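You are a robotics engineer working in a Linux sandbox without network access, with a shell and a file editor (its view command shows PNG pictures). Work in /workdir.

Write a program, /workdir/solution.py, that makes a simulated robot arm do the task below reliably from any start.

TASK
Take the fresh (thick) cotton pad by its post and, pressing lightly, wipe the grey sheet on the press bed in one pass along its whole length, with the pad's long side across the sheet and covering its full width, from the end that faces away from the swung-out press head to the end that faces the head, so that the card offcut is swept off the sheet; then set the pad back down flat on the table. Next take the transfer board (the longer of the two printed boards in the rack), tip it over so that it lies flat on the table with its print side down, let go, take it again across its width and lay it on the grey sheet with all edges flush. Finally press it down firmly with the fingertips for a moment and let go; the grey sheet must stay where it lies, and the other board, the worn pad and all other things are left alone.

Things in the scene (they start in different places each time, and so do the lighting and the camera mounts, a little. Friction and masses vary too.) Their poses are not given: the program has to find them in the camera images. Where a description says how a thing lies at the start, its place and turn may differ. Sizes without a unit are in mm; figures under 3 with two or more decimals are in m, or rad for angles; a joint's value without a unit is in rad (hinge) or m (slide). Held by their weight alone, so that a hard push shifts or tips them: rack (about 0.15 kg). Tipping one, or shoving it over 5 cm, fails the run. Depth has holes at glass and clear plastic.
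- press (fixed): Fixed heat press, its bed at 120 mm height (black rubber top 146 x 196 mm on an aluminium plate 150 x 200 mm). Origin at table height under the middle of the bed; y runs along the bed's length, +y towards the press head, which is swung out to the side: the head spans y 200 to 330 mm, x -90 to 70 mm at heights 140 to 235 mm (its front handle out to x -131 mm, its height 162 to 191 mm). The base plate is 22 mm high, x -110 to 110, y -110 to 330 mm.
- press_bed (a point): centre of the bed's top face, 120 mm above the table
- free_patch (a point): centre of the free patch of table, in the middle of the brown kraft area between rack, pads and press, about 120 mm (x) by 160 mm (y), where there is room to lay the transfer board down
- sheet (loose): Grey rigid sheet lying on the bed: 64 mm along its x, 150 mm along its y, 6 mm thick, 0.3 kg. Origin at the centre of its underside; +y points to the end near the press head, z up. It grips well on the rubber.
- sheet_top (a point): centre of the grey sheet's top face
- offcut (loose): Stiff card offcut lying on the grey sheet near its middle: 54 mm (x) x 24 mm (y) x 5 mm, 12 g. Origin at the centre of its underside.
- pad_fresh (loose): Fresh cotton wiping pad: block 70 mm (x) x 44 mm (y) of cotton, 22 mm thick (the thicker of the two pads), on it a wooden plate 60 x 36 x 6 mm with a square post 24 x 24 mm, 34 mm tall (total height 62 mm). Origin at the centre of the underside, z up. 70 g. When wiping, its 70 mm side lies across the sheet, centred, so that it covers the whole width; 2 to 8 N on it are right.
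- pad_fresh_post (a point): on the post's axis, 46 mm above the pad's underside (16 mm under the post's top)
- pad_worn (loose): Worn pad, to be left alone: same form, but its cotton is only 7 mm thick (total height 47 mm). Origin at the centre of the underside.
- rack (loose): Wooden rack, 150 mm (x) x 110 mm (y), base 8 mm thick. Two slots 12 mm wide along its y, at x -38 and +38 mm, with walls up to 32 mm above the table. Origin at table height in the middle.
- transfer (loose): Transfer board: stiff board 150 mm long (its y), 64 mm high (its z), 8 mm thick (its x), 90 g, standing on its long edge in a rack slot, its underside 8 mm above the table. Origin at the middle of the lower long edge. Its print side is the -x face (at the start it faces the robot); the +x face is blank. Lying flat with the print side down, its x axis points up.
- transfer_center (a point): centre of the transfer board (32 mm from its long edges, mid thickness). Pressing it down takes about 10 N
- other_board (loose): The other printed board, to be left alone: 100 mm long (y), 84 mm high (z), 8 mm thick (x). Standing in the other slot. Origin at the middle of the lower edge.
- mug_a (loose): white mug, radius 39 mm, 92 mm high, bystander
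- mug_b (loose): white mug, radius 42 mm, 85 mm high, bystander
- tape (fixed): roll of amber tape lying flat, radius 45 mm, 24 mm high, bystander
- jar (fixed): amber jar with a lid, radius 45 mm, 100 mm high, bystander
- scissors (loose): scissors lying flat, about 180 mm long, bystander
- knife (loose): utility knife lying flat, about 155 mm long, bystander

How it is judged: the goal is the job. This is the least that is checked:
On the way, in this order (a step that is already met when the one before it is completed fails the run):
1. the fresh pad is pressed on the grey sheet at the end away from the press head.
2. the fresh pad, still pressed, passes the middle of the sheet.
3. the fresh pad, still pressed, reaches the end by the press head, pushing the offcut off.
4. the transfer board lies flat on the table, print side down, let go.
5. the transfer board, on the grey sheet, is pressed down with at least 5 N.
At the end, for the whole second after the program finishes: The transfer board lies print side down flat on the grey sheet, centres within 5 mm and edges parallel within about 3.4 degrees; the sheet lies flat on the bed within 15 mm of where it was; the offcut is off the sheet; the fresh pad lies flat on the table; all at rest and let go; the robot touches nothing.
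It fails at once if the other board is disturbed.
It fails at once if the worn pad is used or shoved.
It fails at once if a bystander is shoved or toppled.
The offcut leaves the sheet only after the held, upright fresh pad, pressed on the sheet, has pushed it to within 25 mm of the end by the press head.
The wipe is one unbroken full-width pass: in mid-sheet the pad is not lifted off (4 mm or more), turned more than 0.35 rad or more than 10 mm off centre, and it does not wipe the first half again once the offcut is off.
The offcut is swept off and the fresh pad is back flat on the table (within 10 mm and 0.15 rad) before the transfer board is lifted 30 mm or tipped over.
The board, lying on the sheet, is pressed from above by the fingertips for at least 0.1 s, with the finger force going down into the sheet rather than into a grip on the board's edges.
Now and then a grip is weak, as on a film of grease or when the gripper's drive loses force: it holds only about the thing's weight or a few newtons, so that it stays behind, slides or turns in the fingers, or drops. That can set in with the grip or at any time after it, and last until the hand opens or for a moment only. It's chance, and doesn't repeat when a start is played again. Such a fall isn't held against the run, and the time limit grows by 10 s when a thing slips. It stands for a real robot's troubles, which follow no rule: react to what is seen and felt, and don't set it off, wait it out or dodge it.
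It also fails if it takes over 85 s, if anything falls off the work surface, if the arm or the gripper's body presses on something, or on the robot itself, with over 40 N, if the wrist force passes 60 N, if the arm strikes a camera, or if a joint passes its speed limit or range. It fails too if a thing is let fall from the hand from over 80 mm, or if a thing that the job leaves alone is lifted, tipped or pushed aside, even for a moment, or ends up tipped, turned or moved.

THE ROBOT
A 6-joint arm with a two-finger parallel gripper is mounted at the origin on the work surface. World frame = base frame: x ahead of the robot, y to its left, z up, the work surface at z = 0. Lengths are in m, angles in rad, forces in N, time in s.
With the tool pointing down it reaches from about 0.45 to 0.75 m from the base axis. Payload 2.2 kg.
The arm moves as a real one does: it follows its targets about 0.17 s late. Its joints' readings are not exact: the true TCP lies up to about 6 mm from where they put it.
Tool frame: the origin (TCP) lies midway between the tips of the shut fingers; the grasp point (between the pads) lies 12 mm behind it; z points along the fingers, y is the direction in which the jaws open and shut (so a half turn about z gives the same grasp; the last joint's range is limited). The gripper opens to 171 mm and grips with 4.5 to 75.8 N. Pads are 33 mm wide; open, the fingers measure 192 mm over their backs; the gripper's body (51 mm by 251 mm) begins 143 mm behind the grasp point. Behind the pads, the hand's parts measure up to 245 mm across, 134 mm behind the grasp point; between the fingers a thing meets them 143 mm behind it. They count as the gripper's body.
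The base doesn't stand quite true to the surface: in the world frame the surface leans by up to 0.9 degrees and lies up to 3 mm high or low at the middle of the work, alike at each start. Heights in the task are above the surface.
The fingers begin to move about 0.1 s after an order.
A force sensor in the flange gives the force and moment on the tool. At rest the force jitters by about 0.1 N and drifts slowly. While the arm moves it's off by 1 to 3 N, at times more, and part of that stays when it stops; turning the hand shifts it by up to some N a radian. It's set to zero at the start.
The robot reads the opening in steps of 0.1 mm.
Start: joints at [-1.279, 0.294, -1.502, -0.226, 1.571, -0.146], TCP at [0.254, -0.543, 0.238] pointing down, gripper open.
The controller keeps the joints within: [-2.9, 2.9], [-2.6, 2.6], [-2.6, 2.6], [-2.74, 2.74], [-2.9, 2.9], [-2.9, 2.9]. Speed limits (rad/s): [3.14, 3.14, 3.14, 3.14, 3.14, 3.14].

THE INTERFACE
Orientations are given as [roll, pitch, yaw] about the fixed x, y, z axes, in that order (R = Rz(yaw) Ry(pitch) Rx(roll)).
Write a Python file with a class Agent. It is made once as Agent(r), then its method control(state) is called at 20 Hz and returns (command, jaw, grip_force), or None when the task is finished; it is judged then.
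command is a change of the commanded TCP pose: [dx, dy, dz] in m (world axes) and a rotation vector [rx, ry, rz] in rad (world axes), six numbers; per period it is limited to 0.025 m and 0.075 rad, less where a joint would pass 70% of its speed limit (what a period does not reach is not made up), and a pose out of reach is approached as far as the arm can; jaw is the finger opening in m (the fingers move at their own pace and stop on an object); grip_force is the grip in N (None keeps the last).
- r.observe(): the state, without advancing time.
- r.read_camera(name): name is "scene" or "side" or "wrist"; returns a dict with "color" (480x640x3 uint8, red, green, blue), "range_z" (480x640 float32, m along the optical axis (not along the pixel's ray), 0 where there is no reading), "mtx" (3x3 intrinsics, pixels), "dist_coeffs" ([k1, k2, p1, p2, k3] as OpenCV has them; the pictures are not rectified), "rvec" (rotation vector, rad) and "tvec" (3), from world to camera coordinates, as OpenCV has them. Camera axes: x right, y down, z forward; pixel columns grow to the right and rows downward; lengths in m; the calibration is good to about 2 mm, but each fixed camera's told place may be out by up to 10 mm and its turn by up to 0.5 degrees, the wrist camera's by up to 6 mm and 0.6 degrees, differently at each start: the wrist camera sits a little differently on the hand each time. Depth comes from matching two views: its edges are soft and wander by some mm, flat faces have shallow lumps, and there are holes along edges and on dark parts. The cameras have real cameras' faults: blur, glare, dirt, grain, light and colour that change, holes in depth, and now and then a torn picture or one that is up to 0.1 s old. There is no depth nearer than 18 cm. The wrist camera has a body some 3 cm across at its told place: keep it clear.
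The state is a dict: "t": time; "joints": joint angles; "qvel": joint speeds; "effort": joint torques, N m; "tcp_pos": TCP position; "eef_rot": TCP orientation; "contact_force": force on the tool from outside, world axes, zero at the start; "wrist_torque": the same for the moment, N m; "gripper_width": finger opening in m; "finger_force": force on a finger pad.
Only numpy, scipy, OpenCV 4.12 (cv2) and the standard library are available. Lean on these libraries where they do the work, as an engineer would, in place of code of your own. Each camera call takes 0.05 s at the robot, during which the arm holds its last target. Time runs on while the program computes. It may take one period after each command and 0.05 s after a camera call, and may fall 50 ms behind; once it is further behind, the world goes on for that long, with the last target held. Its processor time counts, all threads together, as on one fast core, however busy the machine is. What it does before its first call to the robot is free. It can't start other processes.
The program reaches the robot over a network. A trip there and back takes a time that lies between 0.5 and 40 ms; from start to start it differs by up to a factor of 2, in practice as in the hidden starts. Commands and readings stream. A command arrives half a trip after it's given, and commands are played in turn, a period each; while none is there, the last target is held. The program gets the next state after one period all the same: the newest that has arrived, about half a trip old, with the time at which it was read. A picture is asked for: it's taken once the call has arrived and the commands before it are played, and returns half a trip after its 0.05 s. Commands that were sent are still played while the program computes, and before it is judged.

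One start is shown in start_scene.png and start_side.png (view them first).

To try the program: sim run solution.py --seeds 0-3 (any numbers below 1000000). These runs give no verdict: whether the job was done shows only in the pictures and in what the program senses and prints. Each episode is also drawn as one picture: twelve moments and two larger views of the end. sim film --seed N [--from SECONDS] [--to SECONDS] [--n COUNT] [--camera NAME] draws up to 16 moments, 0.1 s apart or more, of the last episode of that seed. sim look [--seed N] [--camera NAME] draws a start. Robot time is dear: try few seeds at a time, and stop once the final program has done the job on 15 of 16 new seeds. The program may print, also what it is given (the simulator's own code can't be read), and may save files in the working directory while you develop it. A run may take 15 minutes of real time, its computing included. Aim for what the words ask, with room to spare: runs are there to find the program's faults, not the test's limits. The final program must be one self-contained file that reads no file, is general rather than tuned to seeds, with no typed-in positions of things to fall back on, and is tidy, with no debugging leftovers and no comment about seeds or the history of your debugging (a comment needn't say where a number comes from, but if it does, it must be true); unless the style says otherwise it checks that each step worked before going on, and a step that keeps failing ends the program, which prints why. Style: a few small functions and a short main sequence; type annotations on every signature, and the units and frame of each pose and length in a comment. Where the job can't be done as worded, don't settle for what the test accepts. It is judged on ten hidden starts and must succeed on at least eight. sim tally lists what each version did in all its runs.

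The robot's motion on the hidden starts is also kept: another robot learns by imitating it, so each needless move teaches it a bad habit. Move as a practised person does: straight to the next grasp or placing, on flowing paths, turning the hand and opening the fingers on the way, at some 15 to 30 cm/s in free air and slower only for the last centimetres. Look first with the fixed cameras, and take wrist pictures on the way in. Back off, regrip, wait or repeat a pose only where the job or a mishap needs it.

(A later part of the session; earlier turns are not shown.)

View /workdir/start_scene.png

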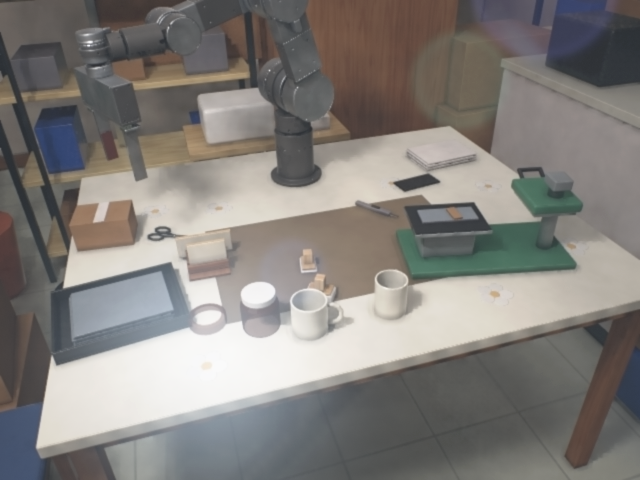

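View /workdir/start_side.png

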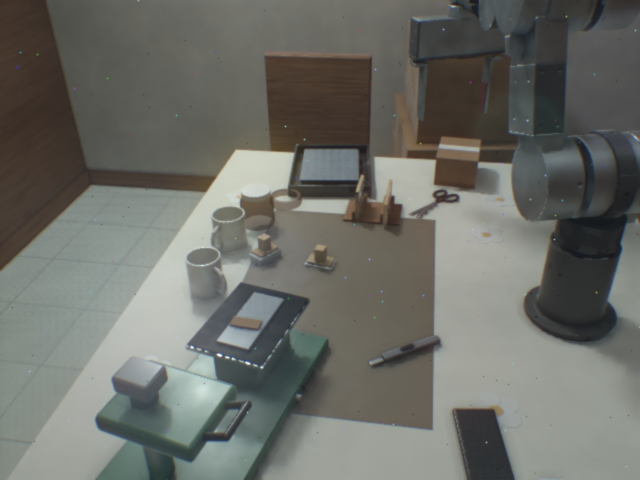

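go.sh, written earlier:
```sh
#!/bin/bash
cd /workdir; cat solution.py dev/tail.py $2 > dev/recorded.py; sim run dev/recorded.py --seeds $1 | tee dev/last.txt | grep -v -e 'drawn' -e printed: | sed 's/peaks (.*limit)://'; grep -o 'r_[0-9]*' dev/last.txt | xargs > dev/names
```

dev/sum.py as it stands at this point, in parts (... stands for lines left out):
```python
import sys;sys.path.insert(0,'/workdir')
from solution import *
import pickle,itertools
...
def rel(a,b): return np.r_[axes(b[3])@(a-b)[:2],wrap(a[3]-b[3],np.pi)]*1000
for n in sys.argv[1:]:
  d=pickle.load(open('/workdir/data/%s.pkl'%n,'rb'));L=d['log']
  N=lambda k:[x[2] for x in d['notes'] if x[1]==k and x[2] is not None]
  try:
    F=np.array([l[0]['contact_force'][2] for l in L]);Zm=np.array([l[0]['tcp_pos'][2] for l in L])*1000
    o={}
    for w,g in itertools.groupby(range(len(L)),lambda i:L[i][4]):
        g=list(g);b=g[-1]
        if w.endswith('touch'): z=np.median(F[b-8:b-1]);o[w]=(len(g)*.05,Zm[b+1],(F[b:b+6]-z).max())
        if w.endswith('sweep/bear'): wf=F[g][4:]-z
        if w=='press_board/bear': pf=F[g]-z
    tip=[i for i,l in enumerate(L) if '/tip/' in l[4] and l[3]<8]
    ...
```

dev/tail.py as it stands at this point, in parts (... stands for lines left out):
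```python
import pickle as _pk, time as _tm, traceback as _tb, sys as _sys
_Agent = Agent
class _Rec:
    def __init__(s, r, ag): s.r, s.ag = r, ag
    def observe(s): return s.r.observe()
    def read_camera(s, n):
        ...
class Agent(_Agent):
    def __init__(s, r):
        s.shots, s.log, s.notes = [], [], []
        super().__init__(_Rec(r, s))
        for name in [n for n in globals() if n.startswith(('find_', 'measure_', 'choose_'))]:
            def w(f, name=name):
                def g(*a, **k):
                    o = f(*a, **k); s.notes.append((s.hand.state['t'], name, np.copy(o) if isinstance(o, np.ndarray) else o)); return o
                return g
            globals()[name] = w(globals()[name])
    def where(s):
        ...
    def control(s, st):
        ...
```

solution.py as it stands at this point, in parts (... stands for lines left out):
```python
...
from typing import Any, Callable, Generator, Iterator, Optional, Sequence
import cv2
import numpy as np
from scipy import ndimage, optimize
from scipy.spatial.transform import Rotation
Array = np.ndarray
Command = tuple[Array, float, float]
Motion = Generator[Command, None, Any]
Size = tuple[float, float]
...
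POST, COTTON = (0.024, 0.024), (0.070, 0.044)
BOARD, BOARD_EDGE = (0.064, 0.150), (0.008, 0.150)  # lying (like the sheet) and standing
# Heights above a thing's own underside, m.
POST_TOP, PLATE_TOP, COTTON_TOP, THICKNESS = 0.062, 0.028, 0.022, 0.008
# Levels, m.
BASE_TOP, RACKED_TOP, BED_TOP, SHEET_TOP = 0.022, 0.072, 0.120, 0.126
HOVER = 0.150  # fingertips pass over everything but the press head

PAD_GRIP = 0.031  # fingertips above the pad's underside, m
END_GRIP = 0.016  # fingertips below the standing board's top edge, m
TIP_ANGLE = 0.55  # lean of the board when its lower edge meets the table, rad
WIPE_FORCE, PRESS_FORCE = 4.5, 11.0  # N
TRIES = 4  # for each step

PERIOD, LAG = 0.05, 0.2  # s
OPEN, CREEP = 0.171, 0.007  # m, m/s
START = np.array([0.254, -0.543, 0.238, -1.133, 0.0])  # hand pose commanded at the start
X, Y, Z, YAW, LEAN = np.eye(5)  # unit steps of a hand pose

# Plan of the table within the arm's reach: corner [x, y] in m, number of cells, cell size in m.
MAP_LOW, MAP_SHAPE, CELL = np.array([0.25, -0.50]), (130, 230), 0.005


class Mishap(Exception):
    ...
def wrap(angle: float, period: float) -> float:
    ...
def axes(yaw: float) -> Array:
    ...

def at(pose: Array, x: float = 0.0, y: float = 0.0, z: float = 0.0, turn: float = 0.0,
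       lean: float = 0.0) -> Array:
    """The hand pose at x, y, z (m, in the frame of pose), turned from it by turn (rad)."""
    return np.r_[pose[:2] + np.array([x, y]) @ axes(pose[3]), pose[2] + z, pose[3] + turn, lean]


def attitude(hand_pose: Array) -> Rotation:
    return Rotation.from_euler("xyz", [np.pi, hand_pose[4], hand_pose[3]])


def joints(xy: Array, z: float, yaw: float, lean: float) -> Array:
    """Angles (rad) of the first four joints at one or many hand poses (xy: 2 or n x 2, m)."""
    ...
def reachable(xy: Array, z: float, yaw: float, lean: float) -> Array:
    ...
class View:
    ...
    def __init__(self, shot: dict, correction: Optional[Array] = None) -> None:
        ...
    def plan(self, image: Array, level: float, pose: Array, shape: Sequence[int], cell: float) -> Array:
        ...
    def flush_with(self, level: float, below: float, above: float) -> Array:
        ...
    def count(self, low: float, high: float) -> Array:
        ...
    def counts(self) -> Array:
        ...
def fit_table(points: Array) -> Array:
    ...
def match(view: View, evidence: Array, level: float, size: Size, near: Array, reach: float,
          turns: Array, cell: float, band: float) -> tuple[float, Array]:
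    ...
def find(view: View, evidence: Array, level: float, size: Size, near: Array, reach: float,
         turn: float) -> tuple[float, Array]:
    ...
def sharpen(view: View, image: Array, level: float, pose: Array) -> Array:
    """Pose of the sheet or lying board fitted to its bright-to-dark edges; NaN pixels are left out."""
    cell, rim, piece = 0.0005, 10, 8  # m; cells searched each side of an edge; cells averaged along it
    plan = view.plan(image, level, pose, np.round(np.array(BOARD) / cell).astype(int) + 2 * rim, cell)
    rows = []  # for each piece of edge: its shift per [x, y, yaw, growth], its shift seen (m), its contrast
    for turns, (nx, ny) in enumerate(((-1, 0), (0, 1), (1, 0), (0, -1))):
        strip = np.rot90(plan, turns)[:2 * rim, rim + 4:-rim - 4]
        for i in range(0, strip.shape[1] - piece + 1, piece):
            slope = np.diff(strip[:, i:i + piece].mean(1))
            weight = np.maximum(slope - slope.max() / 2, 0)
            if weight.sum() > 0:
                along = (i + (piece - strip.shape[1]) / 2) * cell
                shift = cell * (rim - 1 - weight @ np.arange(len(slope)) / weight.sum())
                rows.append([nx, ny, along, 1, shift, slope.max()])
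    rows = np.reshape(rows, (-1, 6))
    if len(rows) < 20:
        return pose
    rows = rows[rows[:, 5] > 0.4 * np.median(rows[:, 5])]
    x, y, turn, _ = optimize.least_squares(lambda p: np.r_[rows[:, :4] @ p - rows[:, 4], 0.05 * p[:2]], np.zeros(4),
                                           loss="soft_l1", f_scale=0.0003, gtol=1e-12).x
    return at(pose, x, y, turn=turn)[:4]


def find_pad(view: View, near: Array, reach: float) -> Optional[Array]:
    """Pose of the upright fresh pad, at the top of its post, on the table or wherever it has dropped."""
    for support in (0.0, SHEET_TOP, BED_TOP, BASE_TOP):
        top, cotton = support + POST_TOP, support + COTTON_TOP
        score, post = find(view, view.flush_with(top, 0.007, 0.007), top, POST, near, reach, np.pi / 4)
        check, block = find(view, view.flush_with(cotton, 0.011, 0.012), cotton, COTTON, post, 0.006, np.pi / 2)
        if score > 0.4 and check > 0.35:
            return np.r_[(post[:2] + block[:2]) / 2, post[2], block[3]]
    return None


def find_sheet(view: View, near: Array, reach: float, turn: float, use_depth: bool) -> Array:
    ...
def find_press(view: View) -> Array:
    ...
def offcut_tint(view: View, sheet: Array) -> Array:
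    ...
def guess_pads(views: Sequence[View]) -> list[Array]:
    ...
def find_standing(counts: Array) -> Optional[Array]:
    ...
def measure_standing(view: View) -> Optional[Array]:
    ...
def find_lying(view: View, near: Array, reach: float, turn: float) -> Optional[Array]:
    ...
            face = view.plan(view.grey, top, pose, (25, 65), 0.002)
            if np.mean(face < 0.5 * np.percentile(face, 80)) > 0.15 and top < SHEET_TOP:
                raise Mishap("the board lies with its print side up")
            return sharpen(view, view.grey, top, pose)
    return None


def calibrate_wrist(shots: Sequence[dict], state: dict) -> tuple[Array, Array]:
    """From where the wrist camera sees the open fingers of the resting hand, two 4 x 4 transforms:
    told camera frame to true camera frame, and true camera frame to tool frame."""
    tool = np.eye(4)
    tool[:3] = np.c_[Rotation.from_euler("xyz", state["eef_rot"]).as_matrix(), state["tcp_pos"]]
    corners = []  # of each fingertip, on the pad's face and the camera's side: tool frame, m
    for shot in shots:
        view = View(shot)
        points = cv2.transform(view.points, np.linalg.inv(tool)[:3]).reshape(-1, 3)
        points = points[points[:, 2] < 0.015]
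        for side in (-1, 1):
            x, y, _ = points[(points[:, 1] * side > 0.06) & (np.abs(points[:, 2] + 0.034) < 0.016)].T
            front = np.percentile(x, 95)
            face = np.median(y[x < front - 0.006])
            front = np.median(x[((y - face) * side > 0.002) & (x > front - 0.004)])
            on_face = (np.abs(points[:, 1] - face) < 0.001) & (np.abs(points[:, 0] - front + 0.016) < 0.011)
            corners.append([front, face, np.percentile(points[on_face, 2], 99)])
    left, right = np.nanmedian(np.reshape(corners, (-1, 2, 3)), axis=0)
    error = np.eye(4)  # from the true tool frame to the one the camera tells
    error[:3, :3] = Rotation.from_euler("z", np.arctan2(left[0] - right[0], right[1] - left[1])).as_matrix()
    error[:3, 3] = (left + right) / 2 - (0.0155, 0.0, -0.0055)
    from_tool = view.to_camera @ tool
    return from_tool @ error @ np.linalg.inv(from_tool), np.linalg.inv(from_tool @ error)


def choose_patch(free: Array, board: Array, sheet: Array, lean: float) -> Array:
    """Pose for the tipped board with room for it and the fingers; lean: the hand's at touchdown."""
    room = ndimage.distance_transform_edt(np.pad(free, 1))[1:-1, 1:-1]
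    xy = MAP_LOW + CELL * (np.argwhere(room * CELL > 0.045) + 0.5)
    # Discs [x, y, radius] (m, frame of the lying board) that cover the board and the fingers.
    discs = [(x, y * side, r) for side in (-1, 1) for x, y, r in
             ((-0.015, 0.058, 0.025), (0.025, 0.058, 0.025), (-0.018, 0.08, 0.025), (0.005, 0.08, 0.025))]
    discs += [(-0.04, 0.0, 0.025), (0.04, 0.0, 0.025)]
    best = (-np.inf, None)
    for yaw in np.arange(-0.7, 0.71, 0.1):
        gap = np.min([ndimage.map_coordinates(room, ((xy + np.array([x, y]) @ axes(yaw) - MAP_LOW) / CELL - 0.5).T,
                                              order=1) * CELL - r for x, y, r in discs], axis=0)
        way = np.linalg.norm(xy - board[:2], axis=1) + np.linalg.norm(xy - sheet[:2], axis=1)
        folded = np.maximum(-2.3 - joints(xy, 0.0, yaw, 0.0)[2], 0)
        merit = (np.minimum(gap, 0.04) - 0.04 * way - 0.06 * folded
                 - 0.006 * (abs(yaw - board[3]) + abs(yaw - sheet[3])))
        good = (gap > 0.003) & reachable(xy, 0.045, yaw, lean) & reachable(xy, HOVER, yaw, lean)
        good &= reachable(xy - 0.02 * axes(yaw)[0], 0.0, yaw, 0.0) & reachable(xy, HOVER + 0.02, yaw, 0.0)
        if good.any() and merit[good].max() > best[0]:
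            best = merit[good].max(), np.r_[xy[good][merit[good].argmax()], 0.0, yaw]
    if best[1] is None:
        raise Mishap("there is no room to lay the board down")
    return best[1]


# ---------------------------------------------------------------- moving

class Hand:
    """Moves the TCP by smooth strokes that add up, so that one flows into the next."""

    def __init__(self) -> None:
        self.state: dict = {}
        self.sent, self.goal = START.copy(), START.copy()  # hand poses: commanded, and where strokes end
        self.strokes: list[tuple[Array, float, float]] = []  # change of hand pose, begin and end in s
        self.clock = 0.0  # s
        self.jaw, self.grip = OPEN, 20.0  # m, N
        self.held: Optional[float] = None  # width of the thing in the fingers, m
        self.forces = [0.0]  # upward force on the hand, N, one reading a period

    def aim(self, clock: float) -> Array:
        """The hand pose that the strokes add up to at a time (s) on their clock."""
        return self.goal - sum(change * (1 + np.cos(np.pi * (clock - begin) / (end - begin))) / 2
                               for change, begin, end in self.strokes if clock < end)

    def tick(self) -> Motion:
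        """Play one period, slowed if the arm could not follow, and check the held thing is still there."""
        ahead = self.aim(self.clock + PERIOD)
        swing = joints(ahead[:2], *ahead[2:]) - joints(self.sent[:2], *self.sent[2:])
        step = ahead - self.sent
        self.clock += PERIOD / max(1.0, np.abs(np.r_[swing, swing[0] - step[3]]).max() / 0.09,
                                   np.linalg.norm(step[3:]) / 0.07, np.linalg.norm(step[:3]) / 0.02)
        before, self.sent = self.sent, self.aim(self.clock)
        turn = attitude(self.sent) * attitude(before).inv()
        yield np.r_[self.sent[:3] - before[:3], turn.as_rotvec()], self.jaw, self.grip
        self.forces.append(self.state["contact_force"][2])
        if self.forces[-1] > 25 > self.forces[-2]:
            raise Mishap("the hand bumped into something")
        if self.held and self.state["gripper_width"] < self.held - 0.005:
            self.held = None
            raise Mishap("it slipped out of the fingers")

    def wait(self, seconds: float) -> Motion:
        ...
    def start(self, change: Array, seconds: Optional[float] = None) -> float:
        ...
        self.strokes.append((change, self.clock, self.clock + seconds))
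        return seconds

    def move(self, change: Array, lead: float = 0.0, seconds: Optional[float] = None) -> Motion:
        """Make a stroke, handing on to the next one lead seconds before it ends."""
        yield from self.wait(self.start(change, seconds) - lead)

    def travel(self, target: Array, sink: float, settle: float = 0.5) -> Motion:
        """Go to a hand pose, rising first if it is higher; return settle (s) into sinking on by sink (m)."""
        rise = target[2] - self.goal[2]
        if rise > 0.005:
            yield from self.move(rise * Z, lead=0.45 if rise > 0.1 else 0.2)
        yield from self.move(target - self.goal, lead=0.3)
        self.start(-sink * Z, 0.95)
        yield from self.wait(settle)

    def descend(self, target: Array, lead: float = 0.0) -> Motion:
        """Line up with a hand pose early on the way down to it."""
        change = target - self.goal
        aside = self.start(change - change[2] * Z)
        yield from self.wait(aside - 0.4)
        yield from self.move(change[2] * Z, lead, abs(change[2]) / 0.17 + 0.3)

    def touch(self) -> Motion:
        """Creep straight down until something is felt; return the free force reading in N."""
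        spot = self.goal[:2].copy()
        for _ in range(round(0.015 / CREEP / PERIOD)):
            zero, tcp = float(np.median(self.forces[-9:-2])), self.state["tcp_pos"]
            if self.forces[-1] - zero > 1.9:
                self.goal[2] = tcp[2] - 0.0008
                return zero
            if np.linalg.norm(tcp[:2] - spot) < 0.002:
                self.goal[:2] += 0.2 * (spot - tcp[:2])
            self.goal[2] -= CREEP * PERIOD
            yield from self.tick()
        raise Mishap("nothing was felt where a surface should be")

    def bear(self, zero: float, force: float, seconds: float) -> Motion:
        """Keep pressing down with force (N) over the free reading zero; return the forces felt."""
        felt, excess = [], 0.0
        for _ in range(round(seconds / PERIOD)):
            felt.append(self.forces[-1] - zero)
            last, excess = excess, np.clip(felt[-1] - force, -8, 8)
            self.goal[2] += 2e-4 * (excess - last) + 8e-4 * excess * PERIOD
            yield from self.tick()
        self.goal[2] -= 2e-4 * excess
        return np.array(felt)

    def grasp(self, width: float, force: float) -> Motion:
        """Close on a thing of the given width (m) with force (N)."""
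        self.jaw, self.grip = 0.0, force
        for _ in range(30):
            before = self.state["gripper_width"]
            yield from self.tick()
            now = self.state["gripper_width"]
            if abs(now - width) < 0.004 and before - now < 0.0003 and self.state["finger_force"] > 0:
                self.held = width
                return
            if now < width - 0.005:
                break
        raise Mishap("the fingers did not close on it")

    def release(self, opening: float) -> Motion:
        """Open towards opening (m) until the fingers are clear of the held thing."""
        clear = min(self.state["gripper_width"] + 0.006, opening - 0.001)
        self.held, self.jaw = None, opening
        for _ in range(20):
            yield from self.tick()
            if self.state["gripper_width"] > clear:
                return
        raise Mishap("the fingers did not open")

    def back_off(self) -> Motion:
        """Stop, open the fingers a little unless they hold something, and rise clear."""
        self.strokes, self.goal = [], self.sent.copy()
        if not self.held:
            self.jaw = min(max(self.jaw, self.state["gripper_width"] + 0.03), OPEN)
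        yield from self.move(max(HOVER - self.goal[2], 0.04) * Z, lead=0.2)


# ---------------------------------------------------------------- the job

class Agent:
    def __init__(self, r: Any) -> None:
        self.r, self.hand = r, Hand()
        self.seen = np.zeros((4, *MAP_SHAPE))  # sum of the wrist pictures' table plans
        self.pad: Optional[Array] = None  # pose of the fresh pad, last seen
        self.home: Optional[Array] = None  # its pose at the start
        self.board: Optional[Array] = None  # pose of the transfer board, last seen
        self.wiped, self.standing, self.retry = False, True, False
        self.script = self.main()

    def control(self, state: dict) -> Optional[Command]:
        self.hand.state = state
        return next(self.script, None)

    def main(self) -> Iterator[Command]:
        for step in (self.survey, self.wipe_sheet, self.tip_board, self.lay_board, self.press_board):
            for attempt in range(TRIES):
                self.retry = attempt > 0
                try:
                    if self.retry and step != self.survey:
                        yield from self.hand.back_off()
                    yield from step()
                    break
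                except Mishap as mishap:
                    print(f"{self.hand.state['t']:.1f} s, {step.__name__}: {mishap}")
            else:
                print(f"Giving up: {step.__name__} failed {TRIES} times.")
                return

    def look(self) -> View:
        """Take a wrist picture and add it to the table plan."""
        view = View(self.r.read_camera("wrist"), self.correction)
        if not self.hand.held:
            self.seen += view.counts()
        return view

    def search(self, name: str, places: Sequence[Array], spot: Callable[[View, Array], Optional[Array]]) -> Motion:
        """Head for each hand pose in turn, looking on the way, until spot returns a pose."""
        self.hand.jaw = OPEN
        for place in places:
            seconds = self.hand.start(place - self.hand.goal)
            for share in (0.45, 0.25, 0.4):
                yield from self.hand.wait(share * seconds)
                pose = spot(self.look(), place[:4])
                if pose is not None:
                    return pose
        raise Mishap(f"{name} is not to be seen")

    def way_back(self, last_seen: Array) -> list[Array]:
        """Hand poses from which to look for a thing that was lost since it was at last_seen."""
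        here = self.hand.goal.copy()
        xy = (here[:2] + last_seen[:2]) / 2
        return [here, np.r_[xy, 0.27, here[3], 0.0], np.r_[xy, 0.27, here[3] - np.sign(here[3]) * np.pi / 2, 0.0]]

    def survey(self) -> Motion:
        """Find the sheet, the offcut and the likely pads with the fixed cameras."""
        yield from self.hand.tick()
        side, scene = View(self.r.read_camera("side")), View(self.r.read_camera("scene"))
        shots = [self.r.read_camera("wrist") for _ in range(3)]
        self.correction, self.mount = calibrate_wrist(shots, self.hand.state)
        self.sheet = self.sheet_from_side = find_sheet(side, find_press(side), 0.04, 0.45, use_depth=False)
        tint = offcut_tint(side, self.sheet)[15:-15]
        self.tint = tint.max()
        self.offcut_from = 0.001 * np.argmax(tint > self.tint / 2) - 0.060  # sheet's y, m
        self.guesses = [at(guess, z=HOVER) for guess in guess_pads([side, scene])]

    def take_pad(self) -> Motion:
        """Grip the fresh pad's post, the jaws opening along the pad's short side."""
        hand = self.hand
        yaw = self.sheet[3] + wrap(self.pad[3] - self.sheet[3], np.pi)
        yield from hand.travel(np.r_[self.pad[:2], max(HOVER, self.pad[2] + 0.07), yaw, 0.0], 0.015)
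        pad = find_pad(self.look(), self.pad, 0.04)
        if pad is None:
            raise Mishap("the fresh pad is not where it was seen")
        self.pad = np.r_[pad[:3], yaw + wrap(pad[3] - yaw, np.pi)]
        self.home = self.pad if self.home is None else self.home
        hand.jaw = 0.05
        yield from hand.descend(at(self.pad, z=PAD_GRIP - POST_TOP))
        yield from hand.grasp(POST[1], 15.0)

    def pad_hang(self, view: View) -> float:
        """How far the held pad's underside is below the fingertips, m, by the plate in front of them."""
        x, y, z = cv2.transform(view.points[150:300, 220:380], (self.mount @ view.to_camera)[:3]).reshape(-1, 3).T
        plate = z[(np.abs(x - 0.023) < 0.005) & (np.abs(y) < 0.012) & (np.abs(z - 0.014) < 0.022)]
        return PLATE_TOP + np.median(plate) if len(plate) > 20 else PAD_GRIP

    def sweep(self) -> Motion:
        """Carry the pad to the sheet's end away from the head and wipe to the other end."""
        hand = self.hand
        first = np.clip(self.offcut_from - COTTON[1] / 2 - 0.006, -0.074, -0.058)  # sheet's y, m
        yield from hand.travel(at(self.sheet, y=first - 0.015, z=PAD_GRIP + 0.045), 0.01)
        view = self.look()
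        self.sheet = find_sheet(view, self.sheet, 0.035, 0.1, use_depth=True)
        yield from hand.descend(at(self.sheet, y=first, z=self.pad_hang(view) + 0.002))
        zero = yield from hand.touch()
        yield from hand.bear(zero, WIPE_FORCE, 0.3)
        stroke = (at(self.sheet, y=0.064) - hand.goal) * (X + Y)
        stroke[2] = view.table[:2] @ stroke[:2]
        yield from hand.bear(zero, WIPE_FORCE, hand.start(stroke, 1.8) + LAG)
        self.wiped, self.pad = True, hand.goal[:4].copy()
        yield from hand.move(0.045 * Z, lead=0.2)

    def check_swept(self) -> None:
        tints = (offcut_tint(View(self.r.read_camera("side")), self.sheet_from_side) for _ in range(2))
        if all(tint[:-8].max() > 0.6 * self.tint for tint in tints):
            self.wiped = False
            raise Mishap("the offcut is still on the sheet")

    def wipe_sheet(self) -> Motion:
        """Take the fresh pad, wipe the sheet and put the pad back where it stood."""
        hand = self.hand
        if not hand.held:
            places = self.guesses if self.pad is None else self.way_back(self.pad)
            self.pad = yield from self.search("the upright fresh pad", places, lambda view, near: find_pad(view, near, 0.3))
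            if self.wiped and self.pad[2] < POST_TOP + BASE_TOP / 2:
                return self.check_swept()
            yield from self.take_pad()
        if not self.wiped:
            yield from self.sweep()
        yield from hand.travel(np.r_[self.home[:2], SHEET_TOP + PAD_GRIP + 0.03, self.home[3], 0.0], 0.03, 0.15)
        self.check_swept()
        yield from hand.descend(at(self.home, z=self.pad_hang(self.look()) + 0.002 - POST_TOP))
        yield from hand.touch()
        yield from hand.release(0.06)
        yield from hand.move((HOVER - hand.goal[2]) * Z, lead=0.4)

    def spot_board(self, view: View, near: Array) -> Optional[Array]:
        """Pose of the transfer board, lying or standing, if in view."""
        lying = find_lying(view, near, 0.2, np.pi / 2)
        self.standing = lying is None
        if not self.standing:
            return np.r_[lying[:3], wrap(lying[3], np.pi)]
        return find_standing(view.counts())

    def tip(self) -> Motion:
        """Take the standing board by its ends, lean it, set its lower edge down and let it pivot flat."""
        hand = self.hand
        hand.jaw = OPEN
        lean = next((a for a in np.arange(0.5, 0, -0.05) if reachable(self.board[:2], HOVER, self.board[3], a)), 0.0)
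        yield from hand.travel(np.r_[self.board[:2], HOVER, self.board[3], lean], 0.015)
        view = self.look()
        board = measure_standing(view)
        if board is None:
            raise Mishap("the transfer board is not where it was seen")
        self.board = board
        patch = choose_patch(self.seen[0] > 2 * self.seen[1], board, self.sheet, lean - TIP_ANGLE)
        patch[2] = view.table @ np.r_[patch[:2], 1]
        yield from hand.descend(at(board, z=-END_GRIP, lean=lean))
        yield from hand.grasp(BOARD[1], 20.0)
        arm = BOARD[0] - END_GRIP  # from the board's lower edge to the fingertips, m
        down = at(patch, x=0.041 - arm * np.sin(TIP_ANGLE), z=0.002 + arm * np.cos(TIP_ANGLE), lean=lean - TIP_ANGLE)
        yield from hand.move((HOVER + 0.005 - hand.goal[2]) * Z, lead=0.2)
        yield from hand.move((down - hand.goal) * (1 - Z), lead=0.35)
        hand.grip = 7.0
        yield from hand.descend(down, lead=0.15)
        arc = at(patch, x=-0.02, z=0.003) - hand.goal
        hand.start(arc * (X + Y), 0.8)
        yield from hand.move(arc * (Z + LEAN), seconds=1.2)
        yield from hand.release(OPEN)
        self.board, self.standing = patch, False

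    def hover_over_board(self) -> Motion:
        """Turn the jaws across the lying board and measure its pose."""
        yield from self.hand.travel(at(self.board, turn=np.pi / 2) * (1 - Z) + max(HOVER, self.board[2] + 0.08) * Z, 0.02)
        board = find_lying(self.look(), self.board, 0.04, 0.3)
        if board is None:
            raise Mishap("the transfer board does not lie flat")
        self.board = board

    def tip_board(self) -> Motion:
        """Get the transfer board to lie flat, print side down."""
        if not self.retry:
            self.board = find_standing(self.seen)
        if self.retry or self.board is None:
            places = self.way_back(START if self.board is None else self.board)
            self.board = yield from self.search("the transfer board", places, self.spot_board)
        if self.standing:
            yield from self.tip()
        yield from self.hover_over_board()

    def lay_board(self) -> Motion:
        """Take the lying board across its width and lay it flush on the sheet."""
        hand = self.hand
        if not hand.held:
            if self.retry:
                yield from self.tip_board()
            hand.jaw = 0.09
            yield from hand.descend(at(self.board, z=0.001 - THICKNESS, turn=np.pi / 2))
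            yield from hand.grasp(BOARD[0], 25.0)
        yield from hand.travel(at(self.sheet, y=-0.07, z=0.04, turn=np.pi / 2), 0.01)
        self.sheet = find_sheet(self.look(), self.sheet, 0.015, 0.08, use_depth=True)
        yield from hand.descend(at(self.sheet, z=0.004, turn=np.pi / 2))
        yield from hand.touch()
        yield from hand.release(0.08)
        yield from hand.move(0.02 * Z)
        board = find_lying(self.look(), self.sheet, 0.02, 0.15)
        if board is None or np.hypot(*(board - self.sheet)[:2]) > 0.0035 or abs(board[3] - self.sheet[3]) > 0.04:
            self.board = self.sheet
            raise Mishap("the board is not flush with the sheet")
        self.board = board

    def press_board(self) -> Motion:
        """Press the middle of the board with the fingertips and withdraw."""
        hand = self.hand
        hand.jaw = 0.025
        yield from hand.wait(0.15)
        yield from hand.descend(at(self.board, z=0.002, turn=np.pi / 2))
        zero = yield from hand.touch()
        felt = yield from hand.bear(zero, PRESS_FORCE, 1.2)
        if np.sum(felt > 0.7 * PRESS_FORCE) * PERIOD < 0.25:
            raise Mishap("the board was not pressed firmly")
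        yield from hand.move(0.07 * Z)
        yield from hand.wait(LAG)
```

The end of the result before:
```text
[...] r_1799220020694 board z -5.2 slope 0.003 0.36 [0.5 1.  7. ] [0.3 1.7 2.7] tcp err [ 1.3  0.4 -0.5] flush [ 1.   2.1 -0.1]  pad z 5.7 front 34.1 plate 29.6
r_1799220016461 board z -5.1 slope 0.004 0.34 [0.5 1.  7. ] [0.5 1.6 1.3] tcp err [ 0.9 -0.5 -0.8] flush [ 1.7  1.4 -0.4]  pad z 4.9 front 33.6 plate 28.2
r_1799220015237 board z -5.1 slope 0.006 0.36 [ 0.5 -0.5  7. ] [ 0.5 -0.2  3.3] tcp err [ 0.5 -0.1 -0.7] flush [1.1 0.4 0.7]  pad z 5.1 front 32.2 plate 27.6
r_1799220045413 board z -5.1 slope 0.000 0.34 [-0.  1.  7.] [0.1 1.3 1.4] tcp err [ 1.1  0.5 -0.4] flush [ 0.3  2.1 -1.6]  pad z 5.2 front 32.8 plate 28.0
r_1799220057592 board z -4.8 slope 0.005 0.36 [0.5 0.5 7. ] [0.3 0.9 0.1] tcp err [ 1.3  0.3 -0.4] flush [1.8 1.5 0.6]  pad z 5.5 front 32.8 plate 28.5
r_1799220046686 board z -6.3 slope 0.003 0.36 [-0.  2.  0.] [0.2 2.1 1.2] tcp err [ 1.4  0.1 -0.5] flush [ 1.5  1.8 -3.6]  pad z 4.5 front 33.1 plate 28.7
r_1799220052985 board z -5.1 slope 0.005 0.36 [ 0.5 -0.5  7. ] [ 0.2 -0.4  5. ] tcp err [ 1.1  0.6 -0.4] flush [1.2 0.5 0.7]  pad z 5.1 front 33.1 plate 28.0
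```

```bash
cd /workdir; python3 - <<'E'
s=open('solution.py').read()
def rep(a,b,n=1):
    global s
    assert s.count(a)>=1,a
    s=s.replace(a,b)
def between(a,b,new):
    global s
    i=s.index(a); j=s.index(b,i) if b else len(s)
    s=s[:i]+new+s[j:]
rep("PAD_GRIP = 0.031","PAD_GRIP = 0.029")
rep("WIPE_FORCE, PRESS_FORCE = 4.5, 11.0","WIPE_FORCE, PRESS_FORCE = 4.3, 11.0")
between("    x, y, turn, _ = optimize","    return at(pose, x, y, turn","""
    def misfit(change: Array) -> Array:
        return np.r_[rows[:, :4] @ change - rows[:, 4], 0.05 * change[:2]]

    x, y, turn, _ = optimize.least_squares(misfit, np.zeros(4), loss="soft_l1", f_scale=0.0003, gtol=1e-12).x
""")
rep("def find_pad(view: View, near: Array, reach: float)","def find_pad(view: View, near: Array, reach: float = 0.3)")
between("def calibrate_wrist(","def choose_patch(",'''def fingertip(points: Array, side: int) -> Array:
    """An open finger's tip corner on its pad's face and the camera's side; tool frame, m; NaN if unseen."""
    x, y, _ = points[(points[:, 1] * side > 0.06) & (np.abs(points[:, 2] + 0.034) < 0.016)].T
    if len(x) < 200:
        return np.full(3, np.nan)
    front = np.percentile(x, 95)
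    face = np.median(y[x < front - 0.006])
    front = np.median(x[((y - face) * side > 0.002) & (x > front - 0.004)])
    z = points[(np.abs(points[:, 1] - face) < 0.001) & (np.abs(points[:, 0] - front + 0.016) < 0.011), 2]
    return np.array([front, face, np.percentile(z, 99) if len(z) else np.nan])


def calibrate_wrist(shots: Sequence[dict], state: dict) -> tuple[Array, Array]:
    """From where the wrist camera sees the open fingers of the resting hand, two 4 x 4 transforms:
    told camera frame to true camera frame, and true camera frame to tool frame."""
    tool = np.eye(4)
    tool[:3] = np.c_[Rotation.from_euler("xyz", state["eef_rot"]).as_matrix(), state["tcp_pos"]]
    tips = []
    for view in map(View, shots):
        points = cv2.transform(view.points, np.linalg.inv(tool)[:3]).reshape(-1, 3)
        tips.append([fingertip(points[points[:, 2] < 0.015], side) for side in (-1, 1)])
    left, right = np.nanmedian(tips, axis=0)
    shift = (left + right) / 2 - FINGERTIP
    if not np.linalg.norm(shift) < 0.015:
        raise Mishap("the wrist camera does not show the fingers")
    error = np.eye(4)  # from the true tool frame to the one the camera tells
    error[:3] = np.c_[Rotation.from_euler("z", np.arctan2(left[0] - right[0], right[1] - left[1])).as_matrix(), shift]
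    from_tool = view.to_camera @ tool
    return from_tool @ error @ np.linalg.inv(from_tool), np.linalg.inv(from_tool @ error)


def pad_in_hand(view: View, mount: Array) -> tuple[float, float]:
    """Middle of the held pad's underside along the tool's x and z, m, from the plate ahead of the fingers."""
    x, y, z = cv2.transform(view.points, (mount @ view.to_camera)[:3]).reshape(-1, 3).T
    ahead = (x > 0.018) & (x < 0.05) & (np.abs(y) < 0.012) & (np.abs(z - 0.014) < 0.02)
    x, z = x[ahead], z[ahead]
    if len(x) < 50:
        return 0.0, PAD_GRIP
    plate = np.percentile(z, 25)
    return np.clip(np.percentile(x[z < plate + 0.003], 98) - 0.029, -0.008, 0.008), plate + PLATE_TOP


def board_in_hand(view: View, mount: Array) -> tuple[float, float]:
    """Middle of the held board's underside along the tool's x and z, m."""
    to_tool = mount @ view.to_camera
    x, y, z = cv2.split(cv2.transform(view.points, to_tool[:3]))
    face = (np.abs(x) < 0.03) & (np.abs(y) < 0.02) & (np.abs(z) < 0.015)
    if face.sum() < 200:
        return 0.0, 0.002
    level, to_base = np.median(view.level[face]), np.linalg.inv(to_tool)
    tcp = np.r_[to_base[:3, 3], np.arctan2(to_base[1, 0], to_base[0, 0]) - np.pi / 2]
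    rough = find(view, view.flush_with(level, 0.008, 0.006), level, BOARD, tcp, 0.012, 0.0)[1]
    pose = sharpen(view, view.grey, level, rough)
    return axes(tcp[3])[1] @ (pose - tcp)[:2], np.median(z[face]) + THICKNESS


''')
rep("X, Y, Z, YAW, LEAN =","FINGERTIP = (0.0155, 0.0, -0.0055)  # midpoint of the fingertips' corners as depth shows them, tool frame, m\nX, Y, Z, YAW, LEAN =")
between("        folded = np.maximum","        if good.any()",'''        swing, _, elbow, _ = joints(xy, 0.0, yaw, 0.0)
        merit = (np.minimum(gap, 0.032) - 0.05 * way - 0.05 * np.maximum(-2.3 - elbow, 0)
                 - 0.006 * (abs(yaw - board[3]) + abs(yaw - sheet[3])))
        good = (gap > 0.003) & (yaw - swing < 1.1) & ((xy - sheet[:2]) @ axes(sheet[3])[1] < 0)
        good &= reachable(xy, 0.045, yaw, lean) & reachable(xy, HOVER, yaw, lean)
        good &= reachable(xy - 0.02 * axes(yaw)[0], 0.0, yaw, 0.0) & reachable(xy, HOVER + 0.02, yaw, 0.0)
''')
between("class Hand:","    def aim(",'''class Hand:
    """Moves the TCP by smooth strokes that add up, so that one flows into the next."""

    def __init__(self) -> None:
        self.state: dict = {}
        self.sent, self.goal = START.copy(), START.copy()  # hand poses: commanded, and where strokes end
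        self.strokes: list[tuple[Array, float, float]] = []  # change of hand pose, begin and end in s
        self.clock = 0.0  # s
        self.jaw, self.grip = OPEN, 20.0  # m, N
        self.held: Optional[float] = None  # width of the thing in the fingers, m
        self.weak = False  # the grip has lost force since the fingers closed
        self.forces = [0.0]  # upward force on the hand, N, one reading a period

''')
between("    def tick(self)","    def wait(",'''    def tick(self, pace: float = 1.0) -> Motion:
        """Play one period of the strokes at a pace, slower if the joints could not follow."""
        ahead = self.aim(self.clock + PERIOD)
        swing = joints(ahead[:2], *ahead[2:]) - joints(self.sent[:2], *self.sent[2:])
        step = ahead - self.sent
        self.clock += pace * PERIOD / max(1.0, np.abs(np.r_[swing, swing[0] - step[3]]).max() / 0.09,
                                          np.linalg.norm(step[3:]) / 0.07, np.linalg.norm(step[:3]) / 0.02)
        before, self.sent = self.sent, self.aim(self.clock)
        turn = attitude(self.sent) * attitude(before).inv()
        yield np.r_[self.sent[:3] - before[:3], turn.as_rotvec()], self.jaw, self.grip
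        self.feel()

    def feel(self) -> None:
        """Notice a bump or a lost thing, and squeeze harder when the grip weakens."""
        self.forces.append(self.state["contact_force"][2])
        if self.forces[-1] > 25 > self.forces[-2]:
            raise Mishap("the hand bumped into something")
        if self.held and self.state["gripper_width"] < self.held - 0.005:
            self.held = None
            raise Mishap("it slipped out of the fingers")
        if self.held and not self.weak and self.state["finger_force"] < 0.6 * self.grip:
            self.weak, self.grip = True, 2.5 * self.grip

''')
between("    def travel(self","    def descend(",'''    def travel(self, target: Array, settle: float = 0.5) -> Motion:
        """Go to a hand pose; return settle (s) after beginning to sink from it, steady enough for a picture."""
        yield from self.move(target - self.goal, lead=0.3)
        self.start(-0.012 * Z, 0.95)
        yield from self.wait(settle)

    def rise(self, z: float, lead: float) -> Motion:
        """Go straight up to z (m), unless already as high."""
        if z > self.goal[2]:
            yield from self.move((z - self.goal[2]) * Z, lead)

''')
between("    def touch(self)",None,'''    def touch(self) -> Motion:
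        """Creep down until something is felt; return the free force reading in N."""
        for _ in range(round(0.015 / CREEP / PERIOD)):
            zero = float(np.median(self.forces[-9:-2]))
            if self.forces[-1] - zero > 1.9:
                self.goal[2] = self.state["tcp_pos"][2] - 0.0008
                return zero
            self.goal[2] -= CREEP * PERIOD
            yield from self.tick()
        raise Mishap("nothing was felt where a surface should be")

    def bear(self, zero: float, force: float, least: float, seconds: float) -> Motion:
        """Press down with force over the free reading zero; time and strokes run only above least (all N)."""
        end, excess = self.clock + seconds, 0.0
        for _ in range(round((seconds + 4) / PERIOD)):
            felt = self.forces[-1] - zero
            last, excess = excess, np.clip(felt - force, -8, 8)
            self.goal[2] += 2e-4 * (excess - last) + 8e-4 * excess * PERIOD
            yield from self.tick(pace=float(felt > least))
            if self.clock >= end:
                return
        raise Mishap("the pressing force was not reached")

    def grasp(self, width: float, force: float) -> Motion:
        """Close on a thing of the given width (m) with force (N)."""
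        self.jaw, self.grip, self.weak = 0.0, force, False
        for _ in range(30):
            yield from self.tick()
            if self.state["gripper_width"] < width - 0.005:
                break
            if self.state["gripper_width"] < width + 0.002 and self.state["finger_force"] > 0.3 * force:
                self.held = width
                return
        raise Mishap("the fingers did not close on it")

    def release(self, opening: float) -> Motion:
        """Open towards opening (m) until the fingers are clear of the held thing."""
        clear = self.state["gripper_width"] + 0.006
        self.held, self.jaw = None, opening
        for _ in range(20):
            yield from self.tick()
            if self.state["gripper_width"] > clear:
                return
        raise Mishap("the fingers did not open")

    def pick_up(self, width: float, force: float, z: float, lead: float) -> Motion:
        """Grasp and lift to z (m); if the grip gives as the thing leaves its place, grip again."""
        low = self.goal.copy()
        for _ in range(3):
            yield from self.grasp(width, force)
            end = self.clock + self.start((z - low[2]) * Z)
            while self.sent[2] < low[2] + 0.03 and not self.weak:
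                yield from self.tick()
            if not self.weak:
                return (yield from self.wait(end - lead - self.clock))
            self.halt()
            self.start(low - self.goal, 0.25)
            yield from self.release(width + 0.02)
            yield from self.wait(0.25)
        raise Mishap("the grip keeps giving")

    def halt(self) -> None:
        self.strokes, self.goal = [], self.sent.copy()

    def back_off(self) -> Motion:
        """Stop, open the fingers a little unless they hold something, and rise clear."""
        self.halt()
        if not self.held:
            self.jaw = min(max(self.jaw, self.state["gripper_width"] + 0.03), OPEN)
        yield from self.rise(max(HOVER, min(self.goal[2] + 0.05, 0.23)), lead=0.1)


# ---------------------------------------------------------------- the job

class Agent:
    def __init__(self, r: Any) -> None:
        self.r, self.hand = r, Hand()
        self.seen = np.zeros((4, *MAP_SHAPE))  # sum of the wrist pictures' table plans
        self.pad: Optional[Array] = None  # pose of the fresh pad, last known
        self.home: Optional[Array] = None  # its pose at the start
        self.board: Optional[Array] = None  # pose of the transfer board, last known
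        self.wiped, self.standing, self.retry = False, True, False
        self.script = self.main()

    def control(self, state: dict) -> Optional[Command]:
        self.hand.state = state
        return next(self.script, None)

    def main(self) -> Iterator[Command]:
        for step in (self.survey, self.wipe_sheet, self.tip_board, self.lay_board, self.press_board):
            for attempt in range(TRIES):
                self.retry = attempt > 0
                try:
                    if self.retry and step != self.survey:
                        yield from self.hand.back_off()
                    yield from step()
                    break
                except Mishap as mishap:
                    print(f"{self.hand.state['t']:.1f} s, {step.__name__}: {mishap}")
            else:
                print(f"Giving up: {step.__name__} failed {TRIES} times.")
                return

    def survey(self) -> Motion:
        """Find the sheet, the offcut and the likely pads with the fixed cameras; calibrate the wrist's."""
        yield from self.hand.tick()
        side, scene = View(self.r.read_camera("side")), View(self.r.read_camera("scene"))
        shots = [self.r.read_camera("wrist") for _ in range(3)]
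        self.correction, self.mount = calibrate_wrist(shots, self.hand.state)
        self.sheet = self.sheet_from_side = find_sheet(side, find_press(side), 0.04, 0.45, use_depth=False)
        tint = offcut_tint(side, self.sheet)[15:-15]
        self.tint = tint.max()
        self.offcut_from = 0.001 * np.argmax(tint > self.tint / 2) - 0.060  # along the sheet's y, m
        self.guesses = [at(guess, z=HOVER) for guess in guess_pads([side, scene])[:3]]
        self.guesses.append(at(self.sheet, y=-0.3, z=0.1))

    def look(self) -> View:
        """Take a wrist picture and add it to the table plans."""
        view = View(self.r.read_camera("wrist"), self.correction)
        if not self.hand.held:
            self.seen += view.counts()
        return view

    def search(self, name: str, places: Sequence[Array], spot: Callable[[View, Array], Optional[Array]]) -> Motion:
        """Head for each hand pose in turn, looking on the way, until spot returns a pose."""
        self.hand.jaw = OPEN
        for place in places:
            seconds = self.hand.start(place - self.hand.goal)
            for share in (0.45, 0.25, 0.4) if seconds > 1 else (1.2,):
                yield from self.hand.wait(share * seconds)
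                pose = spot(self.look(), place[:4])
                if pose is not None:
                    return pose
        raise Mishap(f"{name} is not to be seen")

    def way_back(self, last_known: Array) -> list[Array]:
        """Hand poses from which to look for a thing that was lost on the way from last_known."""
        here = self.hand.goal.copy()
        above = np.r_[(here[:2] + last_known[:2]) / 2, 0.25, here[3], 0.0]
        return [here, above, above - np.copysign(np.pi / 2, here[3]) * YAW]

    def take_pad(self) -> Motion:
        """Pick the fresh pad up by its post, the jaws opening along the pad's short side."""
        hand = self.hand
        yaw = self.sheet[3] + wrap(self.pad[3] - self.sheet[3], np.pi)
        hover = np.r_[self.pad[:2], max(HOVER, self.pad[2] + 0.06), yaw, 0.0]
        hand.jaw = 0.07
        yield from hand.rise(hover[2], lead=0.1)
        yield from hand.travel(hover)
        pad = find_pad(self.look(), self.pad, 0.04)
        if pad is None:
            raise Mishap("the fresh pad is not where it was seen")
        self.pad = np.r_[pad[:3], yaw + wrap(pad[3] - yaw, np.pi)]
        self.home = self.pad if self.home is None else self.home
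        hand.jaw = 0.05
        yield from hand.descend(at(self.pad, z=PAD_GRIP - POST_TOP))
        yield from hand.pick_up(POST[1], 15.0, SHEET_TOP + PAD_GRIP + 0.042, lead=0.45 if pad[2] < 0.1 else 0.1)

    def sweep(self) -> Motion:
        """Carry the pad to the sheet's end away from the head and wipe to the other end."""
        hand = self.hand
        first = np.clip(self.offcut_from - COTTON[1] / 2 - 0.006, -0.074, -0.058)  # along the sheet's y, m
        yield from hand.travel(np.r_[at(self.sheet, y=first - 0.015)[:2], hand.goal[2], self.sheet[3], 0.0])
        view = self.look()
        self.sheet = find_sheet(view, self.sheet, 0.035, 0.1, use_depth=True)
        aside, below = pad_in_hand(view, self.mount)
        yield from hand.descend(at(self.sheet, -aside, first, below + 0.0015))
        zero = yield from hand.touch()
        yield from hand.bear(zero, WIPE_FORCE, 2.0, 0.2)
        stroke = (at(self.sheet, -aside, 0.064) - hand.goal) * (X + Y)
        stroke[2] = view.table[:2] @ stroke[:2]
        yield from hand.bear(zero, WIPE_FORCE, 2.0, hand.start(stroke, 1.8) + LAG)
        self.wiped, self.pad = True, hand.goal[:4].copy()
        yield from hand.move(0.045 * Z, lead=0.15)

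    def check_swept(self) -> None:
        tints = (offcut_tint(View(self.r.read_camera("side")), self.sheet_from_side) for _ in range(2))
        if all(tint[:-8].max() > 0.6 * self.tint for tint in tints):
            self.wiped = False
            raise Mishap("the offcut is still on the sheet")

    def wipe_sheet(self) -> Motion:
        """Take the fresh pad, wipe the sheet and put the pad back where it stood."""
        hand = self.hand
        if not hand.held:
            places = self.guesses if self.pad is None else self.way_back(self.pad)
            self.pad = yield from self.search("the upright fresh pad", places, find_pad)
            if self.wiped and self.pad[2] < POST_TOP + BASE_TOP / 2:
                return self.check_swept()
            yield from self.take_pad()
        yield from hand.rise(SHEET_TOP + PAD_GRIP + 0.035, lead=0.1)
        if not self.wiped:
            yield from self.sweep()
        yield from hand.move((at(self.home) - hand.goal) * (1 - Z), lead=0.45)
        self.check_swept()
        _, below = pad_in_hand(self.look(), self.mount)
        yield from hand.descend(at(self.home, z=below + 0.001 - POST_TOP))
        yield from hand.touch()
        yield from hand.release(0.06)
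        yield from hand.rise(HOVER, lead=0.35)

    def spot_board(self, view: View, near: Array) -> Optional[Array]:
        """Pose of the transfer board, lying or standing, if in view."""
        lying = find_lying(view, near, 0.2, np.pi / 2)
        self.standing = lying is None
        if self.standing:
            return find_standing(view.counts())
        middle = min(self.sheet[3], np.arctan2(lying[1], lying[0]) - 0.6)  # of the yaws the last joint can serve
        return np.r_[lying[:3], middle + wrap(lying[3] - middle, np.pi)]

    def take_standing(self) -> Motion:
        """Lift the standing board by its ends, the hand leaning outwards; return the pose to lay it in."""
        hand, board = self.hand, self.board
        lean = next((a for a in np.arange(0.5, 0, -0.05) if reachable(board[:2], HOVER, board[3], a)), 0.0)
        hand.jaw = OPEN
        yield from hand.travel(np.r_[board[:2], HOVER, board[3], lean])
        view = self.look()
        board = measure_standing(view)
        if board is None:
            raise Mishap("the transfer board is not where it was seen")
        patch = choose_patch(self.seen[0] > 2 * self.seen[1], board, self.sheet, lean - TIP_ANGLE)
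        patch[2] = view.table @ np.r_[patch[:2], 1]
        self.board = board
        yield from hand.descend(at(board, z=-END_GRIP, lean=lean))
        yield from hand.pick_up(BOARD[1], 20.0, HOVER + 0.005, lead=0.2)
        return patch

    def tip_onto(self, patch: Array) -> Motion:
        """Lean the held board, set its lower edge down and let it pivot flat between loosened fingers."""
        hand = self.hand
        arm = BOARD[0] - END_GRIP  # from the board's lower edge to the fingertips, m
        touchdown = at(patch, x=0.041 - arm * np.sin(TIP_ANGLE), z=0.002 + arm * np.cos(TIP_ANGLE),
                       lean=hand.goal[4] - TIP_ANGLE)
        yield from hand.move((touchdown - hand.goal) * (1 - Z), lead=0.35)
        yield from hand.descend(touchdown, lead=0.5)
        hand.grip = 7.0
        yield from hand.wait(0.35)
        arc = at(patch, x=-0.02, z=0.003) - hand.goal
        hand.start(arc * (X + Y), 0.8)
        yield from hand.move(arc * (Z + LEAN), seconds=1.2)
        yield from hand.release(OPEN)
        self.board, self.standing = patch, False

    def tip_board(self) -> Motion:
        """Get the transfer board to lie flat, print side down, and end over it with the jaws across it."""
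        hand = self.hand
        if hand.held:
            yield from hand.release(OPEN)
        if not self.retry:
            self.board = find_standing(self.seen)
        if self.retry or self.board is None:
            places = self.way_back(START if self.board is None else self.board)
            self.board = yield from self.search("the transfer board", places, self.spot_board)
        if self.standing:
            yield from self.tip_onto((yield from self.take_standing()))
        hover = np.r_[self.board[:2], max(HOVER, self.board[2] + 0.06), self.board[3] + np.pi / 2, 0.0]
        yield from hand.rise(hover[2], lead=0.45)
        hand.jaw = 0.092
        yield from hand.travel(hover)
        board = find_lying(self.look(), self.board, 0.04, 0.3)
        if board is None:
            raise Mishap("the transfer board does not lie flat")
        self.board = board

    def lay_board(self) -> Motion:
        """Take the lying board across its width and lay it flush on the sheet."""
        hand = self.hand
        if not hand.held:
            if self.retry:
                yield from self.tip_board()
            yield from hand.descend(at(self.board, z=0.0003 - THICKNESS, turn=np.pi / 2))
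            yield from hand.pick_up(BOARD[0], 25.0, self.sheet[2] + 0.045, lead=0.35 if self.board[2] < 0.1 else 0.1)
        yield from hand.travel(at(self.sheet, y=-0.07, z=0.04, turn=np.pi / 2), settle=0.6)
        for _ in range(2):  # a second picture if the sheet is not where it was
            view, before = self.look(), self.sheet
            self.sheet = find_sheet(view, before, 0.015, 0.08, use_depth=True)
            if is_flush(self.sheet, before):
                break
        ahead, below = board_in_hand(view, self.mount)
        yield from hand.descend(at(self.sheet, y=-ahead, z=below + 0.001, turn=np.pi / 2))
        yield from hand.touch()
        yield from hand.release(0.08)
        yield from hand.move(0.02 * Z)
        self.board = self.sheet
        board = find_lying(self.look(), self.sheet, 0.02, 0.15)
        if board is None or not is_flush(board, self.sheet):
            raise Mishap("the board is not flush with the sheet")
        self.board = board

    def press_board(self) -> Motion:
        """Press the middle of the board with the fingertips and withdraw."""
        hand = self.hand
        hand.jaw = 0.025
        yield from hand.wait(0.1)
        yield from hand.descend(at(self.board, z=0.0015, turn=np.pi / 2))
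        zero = yield from hand.touch()
        yield from hand.bear(zero, PRESS_FORCE, 0.8 * PRESS_FORCE, 0.45)
        yield from hand.move(0.07 * Z)
        yield from hand.wait(LAG)
''')
rep("def attitude(",'''def is_flush(pose: Array, other: Array) -> bool:
    """Whether two poses agree, seen from above, to 3.5 mm and 2 degrees."""
    return np.linalg.norm((pose - other)[:2]) < 0.0035 and abs(pose[3] - other[3]) < 0.035


def attitude(''')
open('solution.py','w').write(s)
E
sed -i "s#'/tip/' in l\[4\]#'tip_onto' in l[4]#; s#,weak\[:2\])#,weak[:2],'looks',sum('search' in s[4] for s in d['shots']))#" dev/sum.py
sed -i "s/('find_', 'measure_', 'choose_')/('find_', 'measure_', 'choose_', 'pad_in', 'board_in')/" dev/tail.py
dev/go.sh 14-21; python3 dev/sum.py $(cat dev/names)
```

```text
seed 14: ran (33.78 s, 0.06 s of it while the program computed)
   {'wrist_N': 10.29, 'joint_speed': 0.57}
    saved r_1799220449438 t=32.3
seed 15: ran (35.78 s, 0.05 s of it while the program computed)
   {'wrist_N': 9.9, 'joint_speed': 0.45}
    saved r_1799220447339 t=34.3
seed 16: ran (34.71 s, 0.06 s of it while the program computed)
   {'wrist_N': 10.64, 'joint_speed': 0.54}
    saved r_1799220446409 t=33.3
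seed 17: ran (35.43 s, 0.05 s of it while the program computed)
   {'wrist_N': 10.62, 'joint_speed': 0.44}
    saved r_1799220448843 t=34.0
seed 18: ran (34.88 s, 0.11 s of it while the program computed)
   {'wrist_N': 10.38, 'joint_speed': 0.55}
    saved r_1799220479146 t=33.4
seed 19: ran (34.88 s, 0.05 s of it while the program computed)
   {'wrist_N': 10.42, 'joint_speed': 0.44}
    saved r_1799220483146 t=33.4
seed 20: ran (35.45 s, 0.1 s of it while the program computed)
   {'wrist_N': 10.81, 'joint_speed': 0.51}
    saved r_1799220485141 t=34.0
seed 21: ran (30.86 s, 0.05 s of it while the program computed)
   {'wrist_N': 10.42, 'joint_speed': 0.44}
    saved r_1799220480540 t=29.4
8 run
r_1799220449438 rack rough [-2.  1.  2.] patch [0.62, -0.19, -0.0] landed [ 0.4 -2.1  0.2] tipF 3.4 maxF 10.2
      wipe 2.5..5.9 press 10.1 dz 0.4 touch [(0.4, 5.6), (0.45, 8.4), (0.45, 5.7), (0.55, 7.6)] s2-s1 [ 0.7 -1.1 -1.8] FLUSH [ 1.7 -0.3 -2.1] elbow -2.12 [] looks 2
r_1799220447339 rack rough [ -1. -10.  15.] patch [0.6, -0.31, -0.4] landed [ 1.3 -4.1 -3.9] tipF 4.7 maxF 10.3
      wipe 2.3..5.8 press 9.2 dz 0.0 touch [(0.4, 5.9), (0.55, 9.8), (0.45, 8.5), (0.5, 8.1)] s2-s1 [ 2.1 -1.7  0.6] FLUSH [ 2.6 -1.7  0.8] elbow -1.82 [] looks 2
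r_1799220446409 rack rough [ 1. -3. -5.] patch [0.45, -0.14, -0.0] landed [ 1.4 -2.7  3.6] tipF 2.4 maxF 10.8
      wipe 3.5..6.6 press 10.1 dz -1.4 touch [(0.5, 3.5), (0.65, 8.5), (0.5, 6.7), (0.75, 8.4)] s2-s1 [ 1.8 -0.1 -1.4] FLUSH [ 1.8 -1.6  2.7] elbow -2.41 [] looks 2
r_1799220448843 rack rough [ -3.  -1. -16.] patch [0.49, -0.12, 0.1] landed [ 1.2 -1.9  1.1] tipF 2.1 maxF 10.9
      wipe 2.6..6.1 press 10.1 dz -1.6 touch [(0.55, 6.3), (0.65, 8.2), (0.5, 6.4), (0.8, 8.8)] s2-s1 [ 1.4  0.1 -4.1] FLUSH [ 2.4 -1.6  0.9] elbow -2.27 [] looks 2
r_1799220479146 rack rough [ -2.  -0. -27.] patch [0.46, -0.01, -0.2] landed [-0.1 -1.8 -3.5] tipF 3.0 maxF 10.3
      wipe 2.1..6.1 press 9.9 dz 0.2 touch [(0.35, 6.1), (0.45, 5.1), (0.5, 6.5), (0.55, 6.9)] s2-s1 [ 0.6 -0.6 -4.3] FLUSH [ 2.  -0.2 -3.7] elbow -2.46 [] looks 2
r_1799220483146 rack rough [-3. -1. 24.] patch [0.58, -0.3, -0.1] landed [-1.3 -0.7  0.4] tipF 2.8 maxF 10.0
      wipe 2.9..5.4 press 9.2 dz -1.3 touch [(0.65, 7.6), (0.6, 4.6), (0.65, 7.5), (0.75, 9.2)] s2-s1 [-0.   0.5  0.2] FLUSH [ 2.   0.2 -0.1] elbow -2.23 [] looks 2
r_1799220485141 rack rough [-2.  4. 14.] patch [0.65, -0.0, -0.3] landed [-1.4 -2.7 -0.8] tipF 3.3 maxF 10.4
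      wipe 3.1..6.1 press 10.0 dz 1.0 touch [(0.4, 5.2), (0.45, 9.6), (0.35, 8.0), (0.4, 7.3)] s2-s1 [ 1.6 -1.4 -2.3] FLUSH [ 1.6 -1.6 -2.5] elbow -2.25 [] looks 2
r_1799220480540 rack rough [ -2. -26.  -7.] patch [0.64, -0.18, 0.2] landed [ 2.1 -2.   0.2] tipF 3.0 maxF 10.6
      wipe 3.4..7.6 press 10.4 dz 0.8 touch [(0.25, 4.5), (0.3, 6.1), (0.2, 2.2), (0.4, 9.1)] s2-s1 [1.8 0.1 1.3] FLUSH [ 1.7 -0.6 -0.9] elbow -2.38 [] looks 2
```

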